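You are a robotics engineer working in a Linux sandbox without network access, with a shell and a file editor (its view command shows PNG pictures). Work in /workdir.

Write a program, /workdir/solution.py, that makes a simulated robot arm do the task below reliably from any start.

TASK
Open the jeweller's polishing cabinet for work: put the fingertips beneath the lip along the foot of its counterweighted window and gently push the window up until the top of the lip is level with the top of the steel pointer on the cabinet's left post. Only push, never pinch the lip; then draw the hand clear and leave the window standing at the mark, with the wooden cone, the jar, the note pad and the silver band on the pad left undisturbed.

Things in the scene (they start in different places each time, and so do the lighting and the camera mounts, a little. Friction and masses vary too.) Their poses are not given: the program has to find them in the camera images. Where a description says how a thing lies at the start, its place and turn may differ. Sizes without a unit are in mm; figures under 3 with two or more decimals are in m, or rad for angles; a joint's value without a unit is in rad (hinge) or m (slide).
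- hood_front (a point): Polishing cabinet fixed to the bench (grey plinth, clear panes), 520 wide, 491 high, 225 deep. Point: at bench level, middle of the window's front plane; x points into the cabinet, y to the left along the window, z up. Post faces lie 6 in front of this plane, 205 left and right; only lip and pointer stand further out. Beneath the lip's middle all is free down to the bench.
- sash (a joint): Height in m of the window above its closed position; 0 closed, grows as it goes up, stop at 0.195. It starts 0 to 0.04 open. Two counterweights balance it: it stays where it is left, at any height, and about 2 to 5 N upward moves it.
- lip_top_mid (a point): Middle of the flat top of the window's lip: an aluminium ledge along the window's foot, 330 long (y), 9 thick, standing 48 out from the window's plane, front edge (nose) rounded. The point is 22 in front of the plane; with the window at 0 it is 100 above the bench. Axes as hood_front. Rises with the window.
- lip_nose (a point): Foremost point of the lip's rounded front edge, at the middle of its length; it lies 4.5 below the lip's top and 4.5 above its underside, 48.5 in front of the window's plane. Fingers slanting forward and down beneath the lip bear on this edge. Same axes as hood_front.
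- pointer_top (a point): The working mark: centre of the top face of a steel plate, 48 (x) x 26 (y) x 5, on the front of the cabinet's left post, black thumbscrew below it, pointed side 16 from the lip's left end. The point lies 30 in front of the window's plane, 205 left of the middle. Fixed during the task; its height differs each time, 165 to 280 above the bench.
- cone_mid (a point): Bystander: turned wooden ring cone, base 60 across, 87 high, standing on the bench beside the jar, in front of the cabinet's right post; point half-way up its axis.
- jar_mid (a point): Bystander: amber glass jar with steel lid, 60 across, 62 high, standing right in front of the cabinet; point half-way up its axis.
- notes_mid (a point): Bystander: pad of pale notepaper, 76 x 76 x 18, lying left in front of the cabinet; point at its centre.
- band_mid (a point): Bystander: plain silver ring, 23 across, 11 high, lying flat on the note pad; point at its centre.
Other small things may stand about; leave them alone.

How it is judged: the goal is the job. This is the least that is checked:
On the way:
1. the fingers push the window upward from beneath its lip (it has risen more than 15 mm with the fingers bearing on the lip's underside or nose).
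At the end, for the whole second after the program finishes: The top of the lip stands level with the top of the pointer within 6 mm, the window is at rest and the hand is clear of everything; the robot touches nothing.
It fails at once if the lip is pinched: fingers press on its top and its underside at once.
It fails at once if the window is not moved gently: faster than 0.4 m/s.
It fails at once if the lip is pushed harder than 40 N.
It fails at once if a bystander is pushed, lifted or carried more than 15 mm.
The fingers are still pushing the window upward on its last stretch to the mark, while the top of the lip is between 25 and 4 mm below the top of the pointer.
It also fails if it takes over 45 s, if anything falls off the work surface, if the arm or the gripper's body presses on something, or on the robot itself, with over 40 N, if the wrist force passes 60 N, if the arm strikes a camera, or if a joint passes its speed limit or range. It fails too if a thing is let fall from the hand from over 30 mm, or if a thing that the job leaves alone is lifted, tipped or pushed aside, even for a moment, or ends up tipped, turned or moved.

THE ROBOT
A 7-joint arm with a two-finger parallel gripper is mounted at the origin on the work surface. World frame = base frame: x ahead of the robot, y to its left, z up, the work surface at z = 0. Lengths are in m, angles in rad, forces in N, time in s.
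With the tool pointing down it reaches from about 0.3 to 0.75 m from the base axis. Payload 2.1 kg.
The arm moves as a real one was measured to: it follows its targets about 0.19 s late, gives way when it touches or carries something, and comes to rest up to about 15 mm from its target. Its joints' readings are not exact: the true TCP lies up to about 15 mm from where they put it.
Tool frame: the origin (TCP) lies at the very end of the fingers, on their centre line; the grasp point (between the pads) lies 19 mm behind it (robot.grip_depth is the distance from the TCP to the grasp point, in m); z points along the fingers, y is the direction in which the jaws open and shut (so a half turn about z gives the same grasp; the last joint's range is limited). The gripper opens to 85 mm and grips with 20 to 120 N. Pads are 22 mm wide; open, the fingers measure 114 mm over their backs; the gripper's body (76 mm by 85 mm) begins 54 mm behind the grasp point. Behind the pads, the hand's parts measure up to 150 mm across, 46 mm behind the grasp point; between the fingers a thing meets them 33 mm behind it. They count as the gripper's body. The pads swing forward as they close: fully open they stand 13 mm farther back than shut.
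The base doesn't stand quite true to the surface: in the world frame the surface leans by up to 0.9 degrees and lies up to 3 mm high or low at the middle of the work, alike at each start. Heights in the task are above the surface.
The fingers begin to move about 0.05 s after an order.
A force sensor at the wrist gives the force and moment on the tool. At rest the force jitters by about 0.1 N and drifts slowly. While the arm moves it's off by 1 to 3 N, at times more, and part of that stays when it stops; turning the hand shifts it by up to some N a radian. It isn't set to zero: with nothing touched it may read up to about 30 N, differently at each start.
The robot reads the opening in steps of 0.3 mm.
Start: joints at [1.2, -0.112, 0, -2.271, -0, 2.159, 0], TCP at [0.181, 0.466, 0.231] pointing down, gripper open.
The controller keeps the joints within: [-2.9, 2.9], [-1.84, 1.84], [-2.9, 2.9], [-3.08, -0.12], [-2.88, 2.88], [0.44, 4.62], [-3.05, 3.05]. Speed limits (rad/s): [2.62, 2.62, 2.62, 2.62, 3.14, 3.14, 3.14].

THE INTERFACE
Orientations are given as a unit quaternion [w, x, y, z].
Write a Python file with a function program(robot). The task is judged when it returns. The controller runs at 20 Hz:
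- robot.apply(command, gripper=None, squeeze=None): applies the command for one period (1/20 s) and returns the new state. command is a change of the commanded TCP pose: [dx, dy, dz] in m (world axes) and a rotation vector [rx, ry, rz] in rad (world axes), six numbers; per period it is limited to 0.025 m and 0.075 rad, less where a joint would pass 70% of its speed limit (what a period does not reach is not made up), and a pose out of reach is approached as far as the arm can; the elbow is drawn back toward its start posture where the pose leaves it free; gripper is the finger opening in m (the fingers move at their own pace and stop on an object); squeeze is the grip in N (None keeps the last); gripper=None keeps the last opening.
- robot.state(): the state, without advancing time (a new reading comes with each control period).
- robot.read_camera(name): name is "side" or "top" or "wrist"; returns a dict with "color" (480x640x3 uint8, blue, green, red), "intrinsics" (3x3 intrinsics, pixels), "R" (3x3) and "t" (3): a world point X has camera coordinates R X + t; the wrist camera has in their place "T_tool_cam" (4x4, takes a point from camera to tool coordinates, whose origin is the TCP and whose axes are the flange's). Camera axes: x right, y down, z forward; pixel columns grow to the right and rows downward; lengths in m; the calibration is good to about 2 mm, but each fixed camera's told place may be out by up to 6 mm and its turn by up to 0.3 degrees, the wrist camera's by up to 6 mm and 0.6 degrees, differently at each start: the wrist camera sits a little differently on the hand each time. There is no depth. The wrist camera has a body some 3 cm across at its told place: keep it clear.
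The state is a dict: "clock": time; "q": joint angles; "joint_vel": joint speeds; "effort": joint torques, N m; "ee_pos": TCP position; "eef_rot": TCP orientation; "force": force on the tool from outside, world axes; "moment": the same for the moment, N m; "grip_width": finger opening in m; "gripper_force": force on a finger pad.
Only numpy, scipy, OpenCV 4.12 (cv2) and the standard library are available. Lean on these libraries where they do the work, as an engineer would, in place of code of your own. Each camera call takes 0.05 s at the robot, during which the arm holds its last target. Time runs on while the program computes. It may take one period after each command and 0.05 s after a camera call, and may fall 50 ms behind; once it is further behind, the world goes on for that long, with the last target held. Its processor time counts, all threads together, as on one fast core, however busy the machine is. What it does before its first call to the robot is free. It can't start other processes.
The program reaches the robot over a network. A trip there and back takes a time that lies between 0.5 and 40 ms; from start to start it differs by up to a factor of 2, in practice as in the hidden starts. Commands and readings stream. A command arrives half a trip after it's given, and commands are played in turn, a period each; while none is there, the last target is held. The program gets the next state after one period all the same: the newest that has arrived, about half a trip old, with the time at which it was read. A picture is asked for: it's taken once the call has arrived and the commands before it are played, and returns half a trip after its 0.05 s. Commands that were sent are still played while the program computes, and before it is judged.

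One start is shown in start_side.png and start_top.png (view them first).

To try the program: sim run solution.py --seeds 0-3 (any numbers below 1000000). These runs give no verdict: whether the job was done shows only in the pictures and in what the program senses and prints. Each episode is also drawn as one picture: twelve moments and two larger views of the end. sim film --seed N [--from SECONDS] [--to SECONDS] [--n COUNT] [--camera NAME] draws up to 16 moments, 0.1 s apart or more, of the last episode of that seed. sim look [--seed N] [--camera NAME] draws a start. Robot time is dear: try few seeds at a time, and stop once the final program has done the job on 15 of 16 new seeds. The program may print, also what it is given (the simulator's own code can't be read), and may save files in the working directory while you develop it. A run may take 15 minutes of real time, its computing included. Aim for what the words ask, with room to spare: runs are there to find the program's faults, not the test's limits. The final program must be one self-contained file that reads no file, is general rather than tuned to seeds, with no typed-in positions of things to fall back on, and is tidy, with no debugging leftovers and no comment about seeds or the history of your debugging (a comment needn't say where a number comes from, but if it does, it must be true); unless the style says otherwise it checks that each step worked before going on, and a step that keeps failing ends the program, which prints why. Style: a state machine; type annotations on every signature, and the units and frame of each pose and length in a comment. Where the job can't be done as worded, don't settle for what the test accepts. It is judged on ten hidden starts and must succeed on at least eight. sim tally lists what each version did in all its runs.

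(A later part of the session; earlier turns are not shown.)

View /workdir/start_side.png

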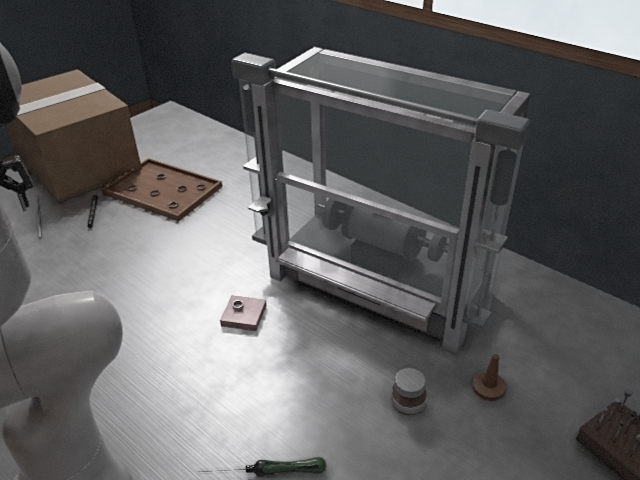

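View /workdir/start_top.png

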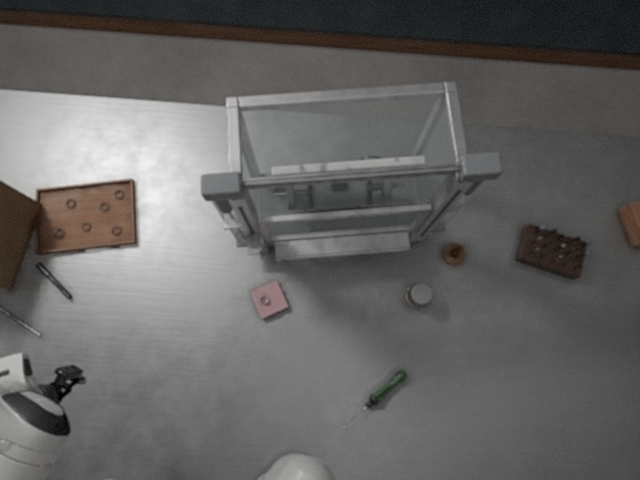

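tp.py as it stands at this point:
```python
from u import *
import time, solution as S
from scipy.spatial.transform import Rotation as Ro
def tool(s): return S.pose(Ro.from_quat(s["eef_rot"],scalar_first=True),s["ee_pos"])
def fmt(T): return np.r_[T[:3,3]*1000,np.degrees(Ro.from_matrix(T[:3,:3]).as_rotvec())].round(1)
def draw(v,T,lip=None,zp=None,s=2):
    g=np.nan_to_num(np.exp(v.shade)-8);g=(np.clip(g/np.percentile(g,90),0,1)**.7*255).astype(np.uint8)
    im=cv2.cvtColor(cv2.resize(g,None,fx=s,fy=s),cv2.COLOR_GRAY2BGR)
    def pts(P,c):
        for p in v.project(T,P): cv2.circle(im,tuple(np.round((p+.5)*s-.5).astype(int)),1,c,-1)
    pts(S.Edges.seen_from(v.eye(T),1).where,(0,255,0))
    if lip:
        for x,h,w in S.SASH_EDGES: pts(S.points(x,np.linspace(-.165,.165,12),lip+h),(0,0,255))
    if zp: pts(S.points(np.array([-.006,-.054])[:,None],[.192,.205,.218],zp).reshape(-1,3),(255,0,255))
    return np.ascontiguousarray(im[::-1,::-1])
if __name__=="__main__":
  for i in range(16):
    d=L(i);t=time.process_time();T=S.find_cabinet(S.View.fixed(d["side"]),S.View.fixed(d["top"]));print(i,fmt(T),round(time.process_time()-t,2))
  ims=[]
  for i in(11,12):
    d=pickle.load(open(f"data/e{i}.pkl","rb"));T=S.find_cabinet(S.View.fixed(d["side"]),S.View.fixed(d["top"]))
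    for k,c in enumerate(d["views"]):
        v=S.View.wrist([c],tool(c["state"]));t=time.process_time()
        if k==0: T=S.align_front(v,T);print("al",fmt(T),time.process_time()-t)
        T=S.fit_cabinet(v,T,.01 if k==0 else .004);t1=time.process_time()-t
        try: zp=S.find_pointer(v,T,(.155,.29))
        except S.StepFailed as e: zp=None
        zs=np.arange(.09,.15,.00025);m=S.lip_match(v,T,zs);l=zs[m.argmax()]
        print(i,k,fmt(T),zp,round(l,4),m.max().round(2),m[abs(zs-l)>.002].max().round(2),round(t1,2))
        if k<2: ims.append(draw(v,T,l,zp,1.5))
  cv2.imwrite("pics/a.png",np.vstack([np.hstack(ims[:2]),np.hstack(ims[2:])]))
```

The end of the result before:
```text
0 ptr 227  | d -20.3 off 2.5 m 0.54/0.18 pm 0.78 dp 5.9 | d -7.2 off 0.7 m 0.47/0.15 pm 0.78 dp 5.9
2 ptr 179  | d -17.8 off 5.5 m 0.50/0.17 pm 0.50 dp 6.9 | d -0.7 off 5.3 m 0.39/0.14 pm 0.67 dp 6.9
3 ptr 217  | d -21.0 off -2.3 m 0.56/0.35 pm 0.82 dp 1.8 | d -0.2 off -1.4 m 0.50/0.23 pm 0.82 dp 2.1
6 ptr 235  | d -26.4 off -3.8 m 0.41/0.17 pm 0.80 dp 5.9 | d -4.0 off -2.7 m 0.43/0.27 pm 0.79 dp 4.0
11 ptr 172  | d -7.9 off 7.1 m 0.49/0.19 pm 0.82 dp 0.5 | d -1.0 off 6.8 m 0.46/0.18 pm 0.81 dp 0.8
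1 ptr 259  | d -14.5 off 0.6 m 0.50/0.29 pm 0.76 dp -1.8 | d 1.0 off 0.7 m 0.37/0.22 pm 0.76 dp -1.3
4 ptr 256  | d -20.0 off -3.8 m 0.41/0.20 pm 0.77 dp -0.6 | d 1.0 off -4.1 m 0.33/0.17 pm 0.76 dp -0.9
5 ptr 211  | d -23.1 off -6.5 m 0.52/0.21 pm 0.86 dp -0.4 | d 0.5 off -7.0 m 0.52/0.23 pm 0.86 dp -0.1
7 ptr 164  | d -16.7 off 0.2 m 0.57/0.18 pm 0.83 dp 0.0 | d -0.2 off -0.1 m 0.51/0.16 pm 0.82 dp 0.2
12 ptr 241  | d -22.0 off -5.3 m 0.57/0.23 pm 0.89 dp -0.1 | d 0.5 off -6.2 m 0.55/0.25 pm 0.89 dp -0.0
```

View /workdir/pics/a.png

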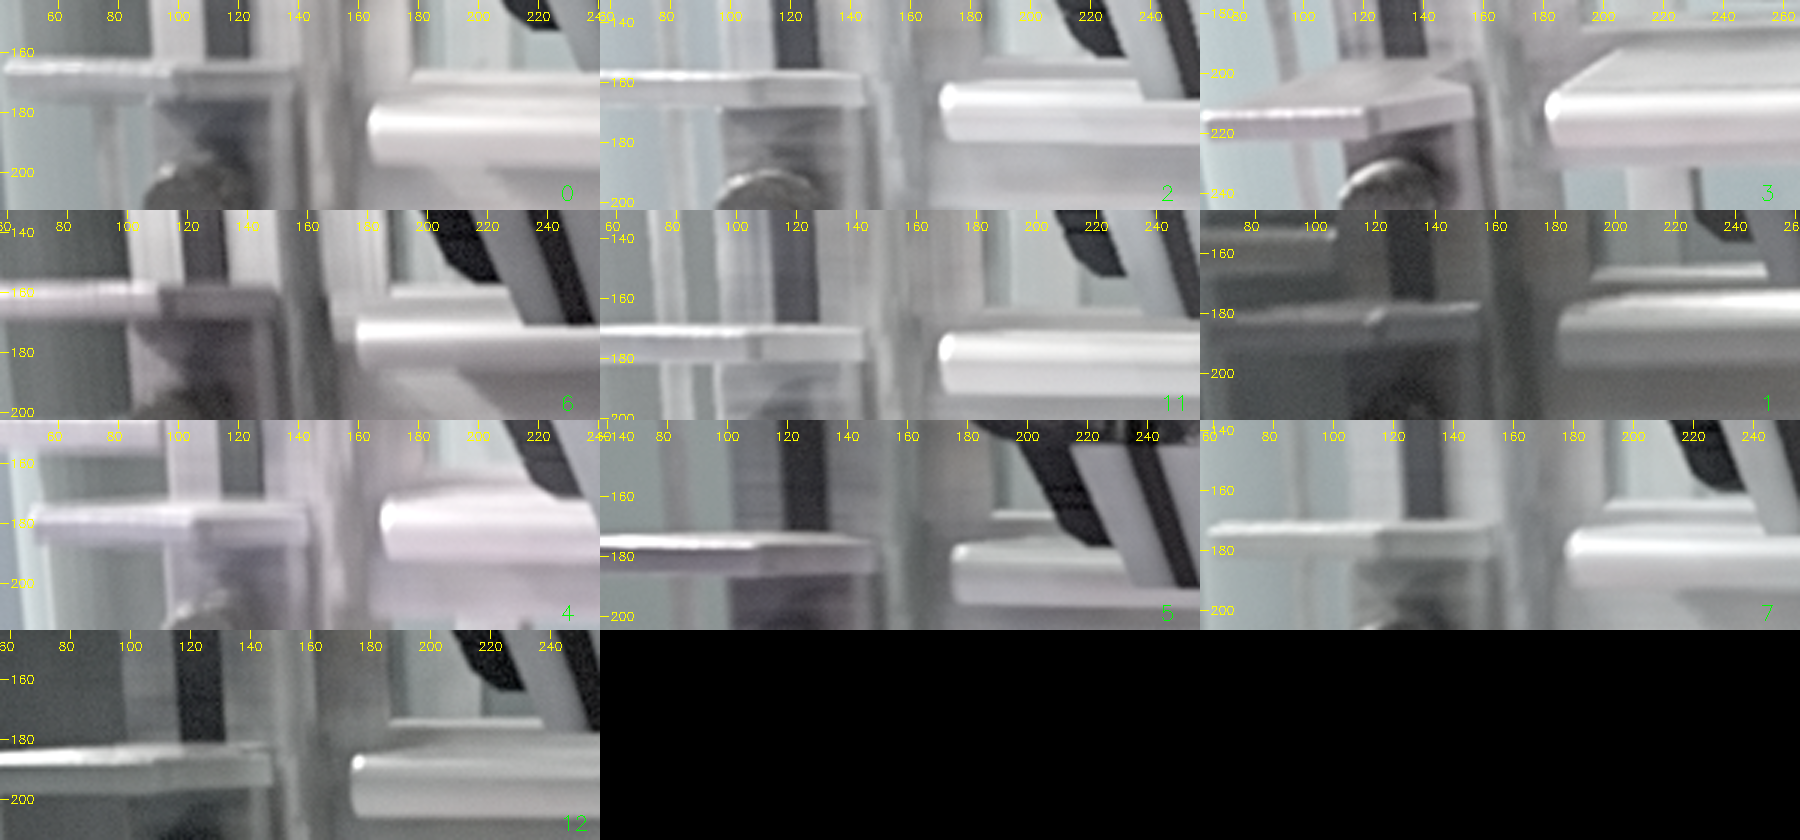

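```bash
cd /workdir; cp solution.py sol_dbg.py; sed -i '/global DBG/d' solution.py; sed -i 's/import time, solution as S/import time, sol_dbg as S/' tp.py; cat solution.py; awk 'length>120' solution.py
```

```text
"""Push the polishing cabinet's window up until its lip is level with the pointer.

The fixed cameras find the cabinet; the wrist camera then measures lip and pointer.
The shut fingers slant forward and down beneath the lip and push it up in two stages:
first to a little below the mark, then, after a close look, by the measured rest.

Units are m, rad, N and s. Poses are 4x4 matrices named a_T_b (frame b seen in frame a).
  base: the robot's base frame; for the hand, as the joint readings give it.
  hood: origin at bench level in the middle of the window's plane; x into the cabinet,
        y to the left, z up.
  tool: origin at the fingertips; z along the fingers, y along the jaws' travel.
"""
from __future__ import annotations

from dataclasses import dataclass
from enum import Enum, auto
from typing import Any, Callable

import cv2
import numpy as np
from scipy.ndimage import gaussian_filter1d, maximum_filter1d
from scipy.optimize import least_squares
from scipy.spatial.transform import Rotation

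Array = np.ndarray

# ---- The cabinet's shape (m, hood frame) ----
POST_X = -0.006                  # front faces of the posts
POST_Y = 0.205                   # middle of each post and of the dark slot that runs up it
SLOT_HALF = 0.004                # half the slot's width
SLOT_Z = (0.064, 0.413)          # the slot's ends
ROOF_Z, ROOF_BACK_X, ROOF_HALF = 0.453, 0.198, 0.217   # outline of the top frame
DRAWER_X, DRAWER_HALF, DRAWER_Z = 0.007, 0.150, (0.0133, 0.053)   # pale drawer front
HANDLE_X, HANDLE_HALF, HANDLE_Z = 0.003, 0.0495, (0.0395, 0.0467)  # its dark handle
LIP_HALF = 0.165                 # half the lip's length
NOSE_X, NOSE_R = -0.044, 0.0045  # axis and radius of the lip's rounded nose
LIP_START_Z = (0.100, 0.140)     # span of the lip's top at the start
POINTER_Z = (0.165, 0.280)       # span of the pointer's top
CARRIAGE_X, CARRIAGE_HEIGHT = -0.015, 0.040   # the pointer's carriage: its face; its reach below the top
# Long edges at the window's foot: (x, height above the lip's top, +1 if brighter above,
# -1 if brighter below, 0 if that depends on what lies behind).
SASH_EDGES = ((-0.043, -0.0008, -1), (0.0, -0.0005, -1), (0.0, 0.004, 1), (0.015, 0.0042, 0))

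# ---- The hand ----
# Where the shut hand hides the wrist camera's picture, with a margin (pixels).
HAND_OUTLINE = np.array([(95, 480), (280, 348), (318, 345), (328, 280), (445, 280), (475, 343),
                         (525, 343), (640, 418), (640, 480)], np.int32)
FINGER_HALF = 0.011              # m, half a pad's width
SLANT = np.radians(42.0)         # the fingers point this far below the horizontal

# ---- The plan (m, hood frame; places are those of the fingertips) ----
SURVEY = (-0.125, 0.060, 0.325)  # from here the wrist camera sees the whole front
LOOK_X, LOOK_Y, LOOK_RISE = -0.105, 0.090, 0.060   # close look, LOOK_RISE above the pointer
PUSH_X, PUSH_Y = -0.038, 0.030   # line along which the fingertips rise
CLEAR_X = -0.090                 # here the fingertips pass the lip
ENTRY_GAP = 0.022                # room left beneath the lip on going in
STOP_SHORT = 0.017               # the first push ends this far below the mark
LEVEL_WITHIN = 0.0025            # no further push once the lip is this near
LEVEL_LIMIT = 0.005              # further off than this the job is not done

PERIOD, LAG = 0.05, 0.22         # s: control period; delay with which the arm follows
FORCE_LIMIT = 20.0               # N, above which a motion is given up
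LAST_PUSH_START = 32.0           # s, after which another push would take too long
TOUCH = 1.2                      # N, from which the lip counts as felt
LOOK_SHIFTS = (0.0, 0.015, -0.015)   # m, upward: one for each try at a look


class StepFailed(Exception):
    """A step's check did not pass; the message says why."""


# ---------------------------------------------------------------- geometry

def pose(rotation: Rotation, position: Any) -> Array:
    """4x4 pose from a rotation and a position (m)."""
    matrix = np.eye(4)
    matrix[:3, :3], matrix[:3, 3] = rotation.as_matrix(), position
    return matrix


def transform(a_T_b: Array, points: Array) -> Array:
    """Points (..., 3; m) of frame b, in frame a."""
    return points @ a_T_b[:3, :3].T + a_T_b[:3, 3]


def points(x: Any, y: Any, z: Any) -> Array:
    """Coordinates (m) broadcast against each other into an (..., 3) array."""
    return np.stack(np.broadcast_arrays(x, y, z), axis=-1).astype(float)


def flat_pose(x: float, y: float, yaw: float) -> Array:
    """Pose on the bench at x, y (m), turned by yaw (rad) about the vertical."""
    return pose(Rotation.from_euler("z", yaw), (x, y, 0.0))


# ---------------------------------------------------------------- pictures

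@dataclass
class View:
    """A picture and where it was taken from."""
    shade: Array        # log brightness, NaN where the hand is in the way
    intrinsics: Array   # pixels
    cam_T_base: Array   # m

    @staticmethod
    def log_shade(color: Array) -> Array:
        """Log brightness, in which contrast does not depend on the exposure."""
        grey = cv2.cvtColor(color.astype(np.float32), cv2.COLOR_BGR2GRAY)
        return np.log(cv2.GaussianBlur(grey, (0, 0), 0.7) + 8.0)

    @classmethod
    def fixed(cls, shot: dict) -> View:
        """View of a fixed camera."""
        cam_T_base = pose(Rotation.from_matrix(shot["R"]), shot["t"])
        return cls(cls.log_shade(shot["color"]), shot["intrinsics"], cam_T_base)

    @classmethod
    def wrist(cls, shots: list[dict], base_T_tool: Array) -> View:
        """View of the wrist camera: the mean of some shots taken at rest."""
        cam_T_tool = np.linalg.inv(shots[0]["T_tool_cam"])
        view = cls(cls.log_shade(np.mean([shot["color"] for shot in shots], axis=0)),
                   shots[0]["intrinsics"], cam_T_tool @ np.linalg.inv(base_T_tool))
        cv2.fillPoly(view.shade, [HAND_OUTLINE], float("nan"))
        return view

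    def project(self, base_T_frame: Array, where: Array) -> Array:
        """Pixels (..., 2) of points (..., 3; m) given in a frame."""
        rays = transform(self.cam_T_base @ base_T_frame, where) @ self.intrinsics.T
        return rays[..., :2] / rays[..., 2:]

    def eye(self, base_T_frame: Array) -> Array:
        """The camera's place (m) in a frame."""
        return np.linalg.inv(self.cam_T_base @ base_T_frame)[:3, 3]

    def read(self, pixels: Array) -> Array:
        """Log brightness at pixels (..., n, 2); NaN outside the picture."""
        grid = pixels.reshape(-1, *pixels.shape[-2:]).astype(np.float32)
        values = cv2.remap(self.shade, grid, None, cv2.INTER_LINEAR,
                           borderMode=cv2.BORDER_CONSTANT, borderValue=float("nan"))
        return values.reshape(pixels.shape[:-1])

    def sample(self, base_T_frame: Array, where: Array) -> Array:
        """Log brightness at points (..., n, 3; m) given in a frame."""
        return self.read(self.project(base_T_frame, where))


def peak(values: Array) -> float:
    """Fractional index of the maximum."""
    i = int(np.clip(np.argmax(values), 1, len(values) - 2))
    before, at, after = values[i - 1:i + 2]
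    bend = before - 2.0 * at + after
    return i + (float(np.clip(0.5 * (before - after) / bend, -1, 1)) if bend < 0 else 0.0)


# ---------------------------------------------------------------- finding the cabinet

def upright_line_map(view: View, xs: Array, ys: Array) -> Array:
    """How much each bench place (xs by ys; m, base frame) looks like a slot's foot, 0 to 1."""
    dark = cv2.morphologyEx(view.shade, cv2.MORPH_BLACKHAT, np.ones((1, 7), np.uint8))
    lines = View(np.minimum(dark / 0.2, 1.0), view.intrinsics, view.cam_T_base)
    heights = np.linspace(SLOT_Z[0] + 0.01, SLOT_Z[1] - 0.01, 20)
    layers = [lines.sample(np.eye(4), points(xs[:, None], ys, z)) for z in heights]
    # Spread each line by the error of the camera's calibration.
    return cv2.dilate(np.nan_to_num(layers).mean(axis=0), np.ones((5, 5), np.uint8))


def roof_match(view: View, base_T_hood: Array) -> float:
    """How well the back edge of the cabinet's roof shows where a pose puts it, 0 to 1."""
    across = ROOF_BACK_X + np.arange(-0.012, 0.0121, 0.002)   # m, hood frame
    strip = view.sample(base_T_hood, points(across[:, None], np.linspace(-0.2, 0.2, 30), ROOF_Z))
    steps = np.minimum(np.abs(np.nan_to_num(strip[2:] - strip[:-2])) / 0.2, 1.0)
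    return float(steps.mean(axis=1).max())


def find_cabinet(side: View, top: View) -> Array:
    """base_T_hood, good to about 2 cm, from the two slots and the roof in the fixed views."""
    cell = 0.002
    xs, ys = np.arange(0.40, 0.90, cell), np.arange(-0.55, 0.55, cell)   # m, base: the arm's reach
    slots = cv2.GaussianBlur(upright_line_map(side, xs, ys) * upright_line_map(top, xs, ys), (0, 0), 1.5)
    candidates = []
    for yaw in np.radians(np.arange(-30.0, 30.1, 0.5)):
        row, column = np.array([-np.sin(yaw), np.cos(yaw)]) * POST_Y / cell
        left, right = (cv2.warpAffine(slots, np.array([[1, 0, s * column], [0, 1, s * row]]),
                                      slots.shape[::-1]) for s in (-1, 1))
        _, best, _, (j, i) = cv2.minMaxLoc(left * right)
        base_T_hood = flat_pose(xs[i], ys[j], yaw) @ flat_pose(-POST_X, 0.0, 0.0)
        match = best ** 0.25
        candidates.append((match + 0.3 * roof_match(top, base_T_hood), match, base_T_hood))
    _, match, base_T_hood = max(candidates, key=lambda candidate: candidate[0])
    if match < 0.55:
        raise StepFailed(f"the fixed cameras do not show the cabinet's posts (match {match:.2f})")
    return base_T_hood


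@dataclass
class Edges:
    """Points on the cabinet's fixed edges."""
    where: Array    # (n, 3) m, hood frame
    bright: Array   # (n, 3) unit vectors toward the edge's bright side, hood frame
    weight: Array   # (n,) short edges that only the true pose explains count for more

    @classmethod
    def seen_from(cls, eye: Array, lowest_lip: float) -> Edges:
        """Those that a lip at or above a height cannot hide from the eye (both m, hood frame)."""
        left, up = np.array([0.0, 1.0, 0.0]), np.array([0.0, 0.0, 1.0])
        along_drawer, along_handle = np.linspace(-0.14, 0.14, 24), np.linspace(-0.045, 0.045, 12)
        lines = [(points(DRAWER_X, along_drawer, DRAWER_Z[0]), up, 1),
                 (points(DRAWER_X, along_drawer, DRAWER_Z[1]), -up, 1),
                 (points(HANDLE_X, along_handle, HANDLE_Z[0]), -up, 1),
                 (points(DRAWER_X, along_handle, HANDLE_Z[1]), up, 1)]
        for side in (-1, 1):
            heights = np.linspace(SLOT_Z[0] + 0.005, SLOT_Z[1] - 0.005, 40)
            lines += [(points(POST_X, side * POST_Y + s * SLOT_HALF, heights), s * left, 1) for s in (-1, 1)]
            lines += [(points(POST_X, side * POST_Y + np.linspace(-0.002, 0.002, 5), SLOT_Z[0]), -up, 3),
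                      (points(DRAWER_X, side * DRAWER_HALF, np.linspace(0.017, 0.049, 13)), -side * left, 3),
                      (points(HANDLE_X, side * HANDLE_HALF, np.linspace(0.042, 0.045, 3)), side * left, 2)]
        where, bright, weight = (np.concatenate(column) for column in zip(*(
            (line, np.tile(toward, (len(line), 1)), np.full(len(line), count)) for line, toward, count in lines)))
        passing = eye[2] + (where[:, 2] - eye[2]) * (NOSE_X - eye[0]) / (where[:, 0] - eye[0])
        clear = (passing < lowest_lip - 3.0 * NOSE_R) | (np.abs(where[:, 1]) > LIP_HALF)
        return cls(where[clear], bright[clear], weight[clear])


def rough_poses(view: View, edges: Edges, base_T_hood: Array, slack: float) -> list[Array]:
    """The likeliest base_T_hood within slack (m) of a guess, from a grid search in a wrist view."""
    cell = 0.002
    reach = round(slack / cell)
    ys, zs = np.arange(-0.26, 0.26, cell), np.arange(-0.04, 0.46, cell)   # m, hood frame
    candidates = []
    for depth in np.linspace(-slack, slack, 2 * round(slack / 0.004) + 1):
        ranked = []
        for yaw in np.linspace(-2.0 * slack, 2.0 * slack, 2 * round(slack / 0.016) + 1):
            # Rectify the picture onto the posts' plane, where y and z become plain shifts.
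            trial = base_T_hood @ flat_pose(depth, 0.0, yaw)
            front = cv2.GaussianBlur(view.sample(trial, points(POST_X, ys, zs[:, None])), (3, 3), 0)
            eye = view.eye(trial)
            rays = edges.where - eye
            seen = eye + rays * (POST_X - eye[0]) / rays[:, :1]
            rows, columns = np.round((seen[:, [2, 1]] - (zs[0], ys[0])) / cell).astype(int).T
            score = np.zeros((2 * reach + 1, 2 * reach + 1))
            for axis, slope in zip((2, 1), np.gradient(front)):
                slope = np.pad(np.clip(np.nan_to_num(slope) / 0.1, -1, 1), reach)
                windows = np.lib.stride_tricks.sliding_window_view(slope, score.shape)[rows, columns]
                score += np.einsum("n,nij->ij", edges.weight * edges.bright[:, axis], windows)
            _, match, _, (j, i) = cv2.minMaxLoc(score)
            ranked.append((match, trial @ pose(Rotation.identity(), (0, (j - reach) * cell, (i - reach) * cell))))
        candidates.append(max(ranked, key=lambda candidate: candidate[0]))
    candidates.sort(key=lambda candidate: -candidate[0])
    return [candidate for _, candidate in candidates[:len(candidates) // 2]]


def refine_pose(view: View, edges: Edges, base_T_hood: Array) -> tuple[float, Array]:
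    """Least-squares fit to the edges in a wrist view: (share of the edges that fit, base_T_hood)."""
    base_T_cam = np.linalg.inv(view.cam_T_base)
    spread = np.array([0.006] * 3 + [0.012] * 3)   # m and rad, camera frame: trust in the guess

    def moved(change: Array) -> Array:
        return base_T_cam @ pose(Rotation.from_rotvec(change[3:]), change[:3]) @ view.cam_T_base @ base_T_hood

    change = np.zeros(6)
    for reach in (7.0, 4.0, 2.5):   # pixels searched on each side of an edge
        guess = moved(change)
        pixels = view.project(guess, edges.where)
        along = view.project(guess, edges.where + 0.001 * np.cross(edges.bright, (1, 0, 0))) - pixels
        along /= np.linalg.norm(along, axis=1, keepdims=True)
        normal = along[:, ::-1] * (1, -1)
        bright = view.project(guess, edges.where + 0.001 * edges.bright) - pixels
        normal *= np.sign(np.sum(normal * bright, axis=1, keepdims=True))
        offsets = np.arange(-reach - 1, reach + 1.1, 0.5)
        lines = pixels[:, None] + offsets[:, None] * normal[:, None]
        profiles = np.exp(np.mean([view.read(lines + s * along[:, None]) for s in (-1, 0, 1)], axis=0))
        rises = profiles[:, 4:] - profiles[:, :-4]
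        in_view = np.isfinite(rises).all(axis=1)
        found = in_view & (rises.max(axis=1) > 0.06 * profiles.mean(axis=1))
        if found.sum() < 25:
            return 0.0, base_T_hood
        shifts = np.array([0.5 * peak(rise) - reach for rise in rises[found]])
        targets = pixels[found] + shifts[:, None] * normal[found]

        def misses(trial: Array) -> Array:
< truncated lines 281-292 >
...edges = Edges.seen_from(view.eye(base_T_hood), lowest_lip)
    fits = [refine_pose(view, edges, rough) for rough in rough_poses(view, edges, base_T_hood, slack)]
    share, base_T_hood = max(fits, key=lambda fit: fit[0])
    if share < 0.65:
        raise StepFailed(f"only {share:.0%} of the cabinet's edges fit the wrist view")
    return base_T_hood


# ---------------------------------------------------------------- measuring pointer and lip

def find_pointer(view: View, base_T_hood: Array, span: tuple[float, float]) -> float:
    """Height of the pointer's top (m, hood frame) within span, from the gap it makes in the left slot."""
    cell = 0.00025
    zs = np.arange(*span, cell)

    def strip(x: float, offsets: tuple[float, ...], heights: Array) -> Array:
        return view.sample(base_T_hood, points(x, POST_Y + np.array(offsets), heights[:, None])).mean(axis=1)

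    def slot_end(x: float, heights: Array, outward: float) -> Array:
        """0 to 1: the slot stops sharply at these heights and runs on upward (+1) or downward (-1)."""
        middle = (-0.002, -0.001, 0.0, 0.001, 0.002)
        step = strip(x, middle, heights - outward * 0.0012) - strip(x, middle, heights + outward * 0.0012)
        dark = [np.minimum(strip(x, (0.007, 0.008), level), strip(x, (-0.007, -0.008), level))
                - strip(x, middle, level) for level in heights + outward * np.array([[0.004], [0.008], [0.012]])]
        step, dark = (np.maximum(np.nan_to_num(value), 0.0) for value in (step, dark))
        return np.sqrt(step / (step + 0.15) * np.mean(dark / (dark + 0.15), axis=0))

    # Follow the line of sight past the carriage's lower edge on to the post.
    eye = view.eye(base_T_hood)
    lower = eye[2] + (zs - CARRIAGE_HEIGHT - eye[2]) * (POST_X - eye[0]) / (CARRIAGE_X - eye[0])
    match = np.sqrt(slot_end(POST_X, zs, 1.0) * maximum_filter1d(slot_end(POST_X, lower, -1.0), 13))
    if match.max() < 0.45:
        raise StepFailed(f"the pointer does not show on the left post (match {match.max():.2f})")
    near = zs[np.argmax(match)] + cell * np.arange(-16, 17)
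    fall = -gaussian_filter1d(np.exp(strip(POST_X, (-0.002, -0.001, 0.0, 0.001, 0.002), near)), 1.5, order=1)
    return float(near[8] + cell * peak(fall[8:-8]))


def lip_match(view: View, base_T_hood: Array, zs: Array, lean: float) -> Array:
    """How well the window's edges show with the lip's top, leaning by an angle (rad) and
    produced as far as the pointer, at each height (m, hood frame)."""
    eye = view.eye(base_T_hood)
    dip = np.arctan2(eye[2] - zs.mean(), NOSE_X - eye[0])
    nose_outline = (NOSE_X - NOSE_R * np.sin(dip), -NOSE_R - NOSE_R * np.cos(dip), 0)
    ys = np.linspace(-0.06, LIP_HALF - 0.01, 160)   # m: the part nearer the pointer
    matches = []
    for x, height, sign in (nose_outline, *SASH_EDGES):
        rows = np.exp(view.sample(base_T_hood, points(x, ys, zs[:, None] + height + lean * (ys - POST_Y))))
        blocks = rows.reshape(len(zs), -1, 8).mean(axis=2)
        slope = gaussian_filter1d(blocks, 1.0, axis=0, order=1) / gaussian_filter1d(blocks, 6.0, axis=0)
        slope = np.nan_to_num(slope * sign if sign else np.abs(slope)) / (zs[1] - zs[0])   # 1/m
        matches.append(np.mean(slope / (np.abs(slope) + 80.0), axis=1))
    return np.mean(matches, axis=0)


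def find_lip(view: View, base_T_hood: Array, span: tuple[float, float]) -> float:
    """Height of the lip's top beside the pointer (m, hood frame), within span."""
    cell = 0.00025
    zs = np.arange(*span, cell)
    # The lip is level, but a small error in the fitted pose makes it seem to lean.
    match = max((lip_match(view, base_T_hood, zs, lean) for lean in np.linspace(-0.016, 0.016, 9)), key=np.max)
    if match.max() < 0.25:
        raise StepFailed(f"the lip does not show (match {match.max():.2f})")
    return float(zs[0] + cell * peak(match))


# ---------------------------------------------------------------- moving

def hand_pose(x: float, y: float, z: float) -> Array:
    """hood_T_tool with the fingertips at x, y, z (m): slanting in, jaws level, camera beneath."""
    return pose(Rotation.from_euler("YX", (SLANT - np.pi / 2, np.pi)), (x, y, z))


def borne_height(hood_T_tool: Array) -> float:
    """Height of the lip's top (m, hood frame) when its nose rests on the fingers' upper side."""
    normal, tip = hood_T_tool[:3, 0], hood_T_tool[:3, 3]
    return float(tip[2] + NOSE_R + (FINGER_HALF + NOSE_R - normal[0] * (NOSE_X - tip[0])) / normal[2])


def step_to(start: Array, goal: Array) -> Array:
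    """Translation (m) and rotation vector (rad), in base axes, between two base_T_tool."""
    turn = Rotation.from_matrix(goal[:3, :3] @ start[:3, :3].T)
    return np.concatenate([goal[:3, 3] - start[:3, 3], turn.as_rotvec()])


class Arm:
    """The robot, with force-guarded motions."""

    def __init__(self, robot: Any) -> None:
        self.robot = robot
        self.state = robot.state()
        self.free_force = self.state["force"]   # N, base axes: the reading with nothing touched

    @property
    def tool(self) -> Array:
        """base_T_tool as last read."""
        return pose(Rotation.from_quat(self.state["eef_rot"], scalar_first=True), self.state["ee_pos"])

    @property
    def load(self) -> Array:
        """Outside force on the hand (N, base axes)."""
        return self.state["force"] - self.free_force

    def step(self, change: Array, guarded: bool = True) -> None:
        """Shift the target for one period (m and rad, base axes), with the fingers shut."""
        self.state = self.robot.apply(change, gripper=0.0, squeeze=20.0)
        if guarded and np.linalg.norm(self.load) > FORCE_LIMIT:
            raise StepFailed(f"the hand met {np.linalg.norm(self.load):.0f} N")

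    def rest(self, seconds: float = 0.4) -> None:
        """Hold the target."""
        for _ in range(round(seconds / PERIOD)):
            self.step(np.zeros(6))

    def glide(self, goal: Array, speed: float, guarded: bool = True) -> None:
        """Move straight to a base_T_tool at a mean speed (m/s), starting and stopping smoothly."""
        change = step_to(self.tool, goal)
        seconds = max(np.linalg.norm(change[:3]) / speed, np.linalg.norm(change[3:]) / 0.45, 0.35)
        progress = 0.5 - 0.5 * np.cos(np.linspace(0.0, np.pi, round(seconds / PERIOD) + 1))
        for share in np.diff(progress):
            self.step(share * change, guarded)

    def reach(self, goal: Array, speed: float, within: float) -> None:
        """Glide to a base_T_tool and trim until at rest within a distance (m) of it."""
        for _ in range(3):
            self.glide(goal, speed)
            self.rest()
            miss = np.linalg.norm(step_to(self.tool, goal)[:3])
            if miss < within:
                return
        if miss > 2.0 * within:
            raise StepFailed(f"the hand stays {1000 * miss:.0f} mm from its goal")

    def zero_force(self) -> None:
        """Take the present force reading as that of a hand that touches nothing."""
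        self.free_force = self.state["force"]

    def wrist_view(self) -> View:
        """A wrist picture; the arm must be at rest and touch nothing."""
        shots = [self.robot.read_camera("wrist") for _ in range(3)]
        self.state = self.robot.state()
        self.zero_force()
        return View.wrist(shots, self.tool)


# ---------------------------------------------------------------- the job

class State(Enum):
    LOCATE = auto()     # find the cabinet with the fixed cameras
    SURVEY = auto()     # find cabinet and pointer with the wrist camera
    LINE_UP = auto()    # go down in front of the lip and find the cabinet from there
    ENTER = auto()      # put the fingertips beneath the lip
    PUSH = auto()       # push the window up
    WITHDRAW = auto()   # draw the hand clear
    COMPARE = auto()    # measure lip against pointer
    DONE = auto()


class Job:
    """The state machine: each state's method does its step, checks it and names the next."""

    def __init__(self, robot: Any) -> None:
        self.arm = Arm(robot)
        self.base_T_hood = np.eye(4)   # as seen in the survey
        self.base_T_work = np.eye(4)   # the hood frame in which all pushes are steered
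        self.pointer = 0.0             # m, hood frame: the pointer's top
        self.entry = 0.0               # m, work frame: borne height at which the fingers go in
        self.goal = 0.0                # m, work frame: borne height at which the push ends
        self.borne = 0.0               # m, work frame: borne height that the last push reached
        self.pushes = 0

    def run(self) -> None:
        """Step through the states; a step that fails ends the job."""
        steps: dict[State, Callable[[], State]] = {
            State.LOCATE: self.locate, State.SURVEY: self.survey, State.LINE_UP: self.line_up,
            State.ENTER: self.enter, State.PUSH: self.push, State.WITHDRAW: self.withdraw,
            State.COMPARE: self.compare}
        state = State.LOCATE
        try:
            while state is not State.DONE:
                state = steps[state]()
        except StepFailed as reason:
            print(f"Gave up in {state.name}: {reason}.")
            if state in (State.ENTER, State.PUSH, State.WITHDRAW):
                self.arm.glide(self.way_out(0.015), 0.05, guarded=False)

    @property
    def hand(self) -> Array:
        """work_T_tool as last read."""
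        return np.linalg.inv(self.base_T_work) @ self.arm.tool

    def beneath(self, borne: float, x: float) -> Array:
        """base_T_tool with the fingertips at x, in line to bear the lip at a height (m, work frame)."""
        return self.base_T_work @ hand_pose(x, PUSH_Y, borne - borne_height(hand_pose(x, PUSH_Y, 0.0)))

    def way_out(self, drop: float) -> Array:
        """base_T_tool in front of the lip: straight back from here and lower by drop (m)."""
        _, y, z = self.hand[:3, 3]
        return self.base_T_work @ hand_pose(CLEAR_X, y, z - drop)

    def drive(self, velocity: Any) -> None:
        """Move the hand's target for one period at a velocity (m/s, work frame)."""
        self.arm.step(np.concatenate([self.base_T_work[:3, :3] @ velocity * PERIOD, np.zeros(3)]))

    def look(self, base_T_tool: Array, measure: Callable[[View], Any]) -> Any:
        """Go to a pose and measure in a wrist view; if that fails, try from a little aside."""
        for shift in LOOK_SHIFTS:
            self.arm.reach(pose(Rotation.identity(), (0.0, 0.0, shift)) @ base_T_tool, 0.16, 0.012)
            try:
                return measure(self.arm.wrist_view())
            except StepFailed as reason:
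                print(f"A look failed: {reason}.")
        raise StepFailed("every look failed")

    def locate(self) -> State:
        for _ in range(3):
            side, top = (View.fixed(self.arm.robot.read_camera(name)) for name in ("side", "top"))
            try:
                self.base_T_hood = find_cabinet(side, top)
                return State.SURVEY
            except StepFailed as reason:
                print(f"A look failed: {reason}.")
        raise StepFailed("every look failed")

    def survey(self) -> State:
        def measure(view: View) -> tuple[Array, float]:
            base_T_hood = fit_cabinet(view, self.base_T_hood, 0.036, LIP_START_Z[0])
            return base_T_hood, find_pointer(view, base_T_hood, (POINTER_Z[0] - 0.008, POINTER_Z[1] + 0.008))

        self.base_T_hood, self.pointer = self.look(self.base_T_hood @ hand_pose(*SURVEY), measure)
        self.base_T_work = self.base_T_hood
        self.entry, self.goal = LIP_START_Z[0] - ENTRY_GAP, self.pointer - STOP_SHORT
        return State.LINE_UP

    def line_up(self) -> State:
        self.base_T_work = self.look(self.beneath(self.entry, CLEAR_X),
                                     lambda view: fit_cabinet(view, self.base_T_hood, 0.016, LIP_START_Z[0]))
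        return State.ENTER

    def enter(self) -> State:
        self.arm.reach(self.beneath(self.entry, CLEAR_X), 0.14, 0.006)
        self.arm.zero_force()
        self.arm.reach(self.beneath(self.entry, PUSH_X), 0.07, 0.004)
        if np.linalg.norm(self.arm.load) > 8.0:
            raise StepFailed("the fingers met something on the way in")
        self.arm.zero_force()
        return State.PUSH

    def push(self) -> State:
        deadline = self.arm.state["clock"] + 4.0 + (self.goal - self.entry) / 0.03   # s
        speed, steered = 0.0, np.zeros(2)   # m/s upward; m in x and y, work frame
        while (rest := self.goal - borne_height(self.hand)) > speed * LAG:
            if self.arm.state["clock"] > deadline:
                raise StepFailed("the window does not rise")
            # Slow where the lip may first be met, and slower still toward the end.
            top_speed = 0.035 if borne_height(self.hand) < LIP_START_Z[1] else 0.06
            speed = min(np.clip(1.3 * rest, 0.005, top_speed), speed + 0.006)
            # The pads stick to the nose, so steering sideways while they bear would only twist the hand.
            sideways = np.zeros(2)
            if self.arm.load[2] > -TOUCH:
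                wanted = steered + ((PUSH_X, PUSH_Y) - self.hand[:2, 3]) * PERIOD
                sideways = np.clip(wanted, -0.008, 0.008) - steered
            steered += sideways
            self.drive((*sideways / PERIOD, speed))
        self.arm.rest()
        self.borne = borne_height(self.hand)
        self.pushes += 1
        return State.WITHDRAW

    def withdraw(self) -> State:
        deadline = self.arm.state["clock"] + 1.5   # s
        while borne_height(self.hand) > self.borne - 0.003:
            if self.arm.state["clock"] > deadline:
                raise StepFailed("the fingers do not part from the lip")
            self.drive((-0.015, 0.0, -0.03))
        self.arm.reach(self.way_out(0.0), 0.08, 0.012)
        return State.COMPARE

    def compare(self) -> State:
        def measure(view: View) -> float:
            base_T_hood = fit_cabinet(view, self.base_T_hood, 0.016, self.borne - 0.016)
            pointer = find_pointer(view, base_T_hood, (self.pointer - 0.006, self.pointer + 0.006))
            return pointer - find_lip(view, base_T_hood, (self.borne - 0.018, self.borne + 0.018))

        short = self.look(self.base_T_hood @ hand_pose(LOOK_X, LOOK_Y, self.pointer + LOOK_RISE), measure)
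        print(f"After push {self.pushes} the lip's top is {-1000 * short:+.1f} mm from the pointer's.")
        if short > LEVEL_WITHIN and self.arm.state["clock"] < LAST_PUSH_START:
            self.entry, self.goal = self.borne - ENTRY_GAP, self.borne + short
            return State.ENTER
        if abs(short) > LEVEL_LIMIT:
            raise StepFailed("the window does not stand at the mark")
        print("The window stands at the mark and the hand is clear.")
        return State.DONE


def program(robot: Any) -> None:
    """Open the cabinet's window to the mark."""
    Job(robot).run()
```

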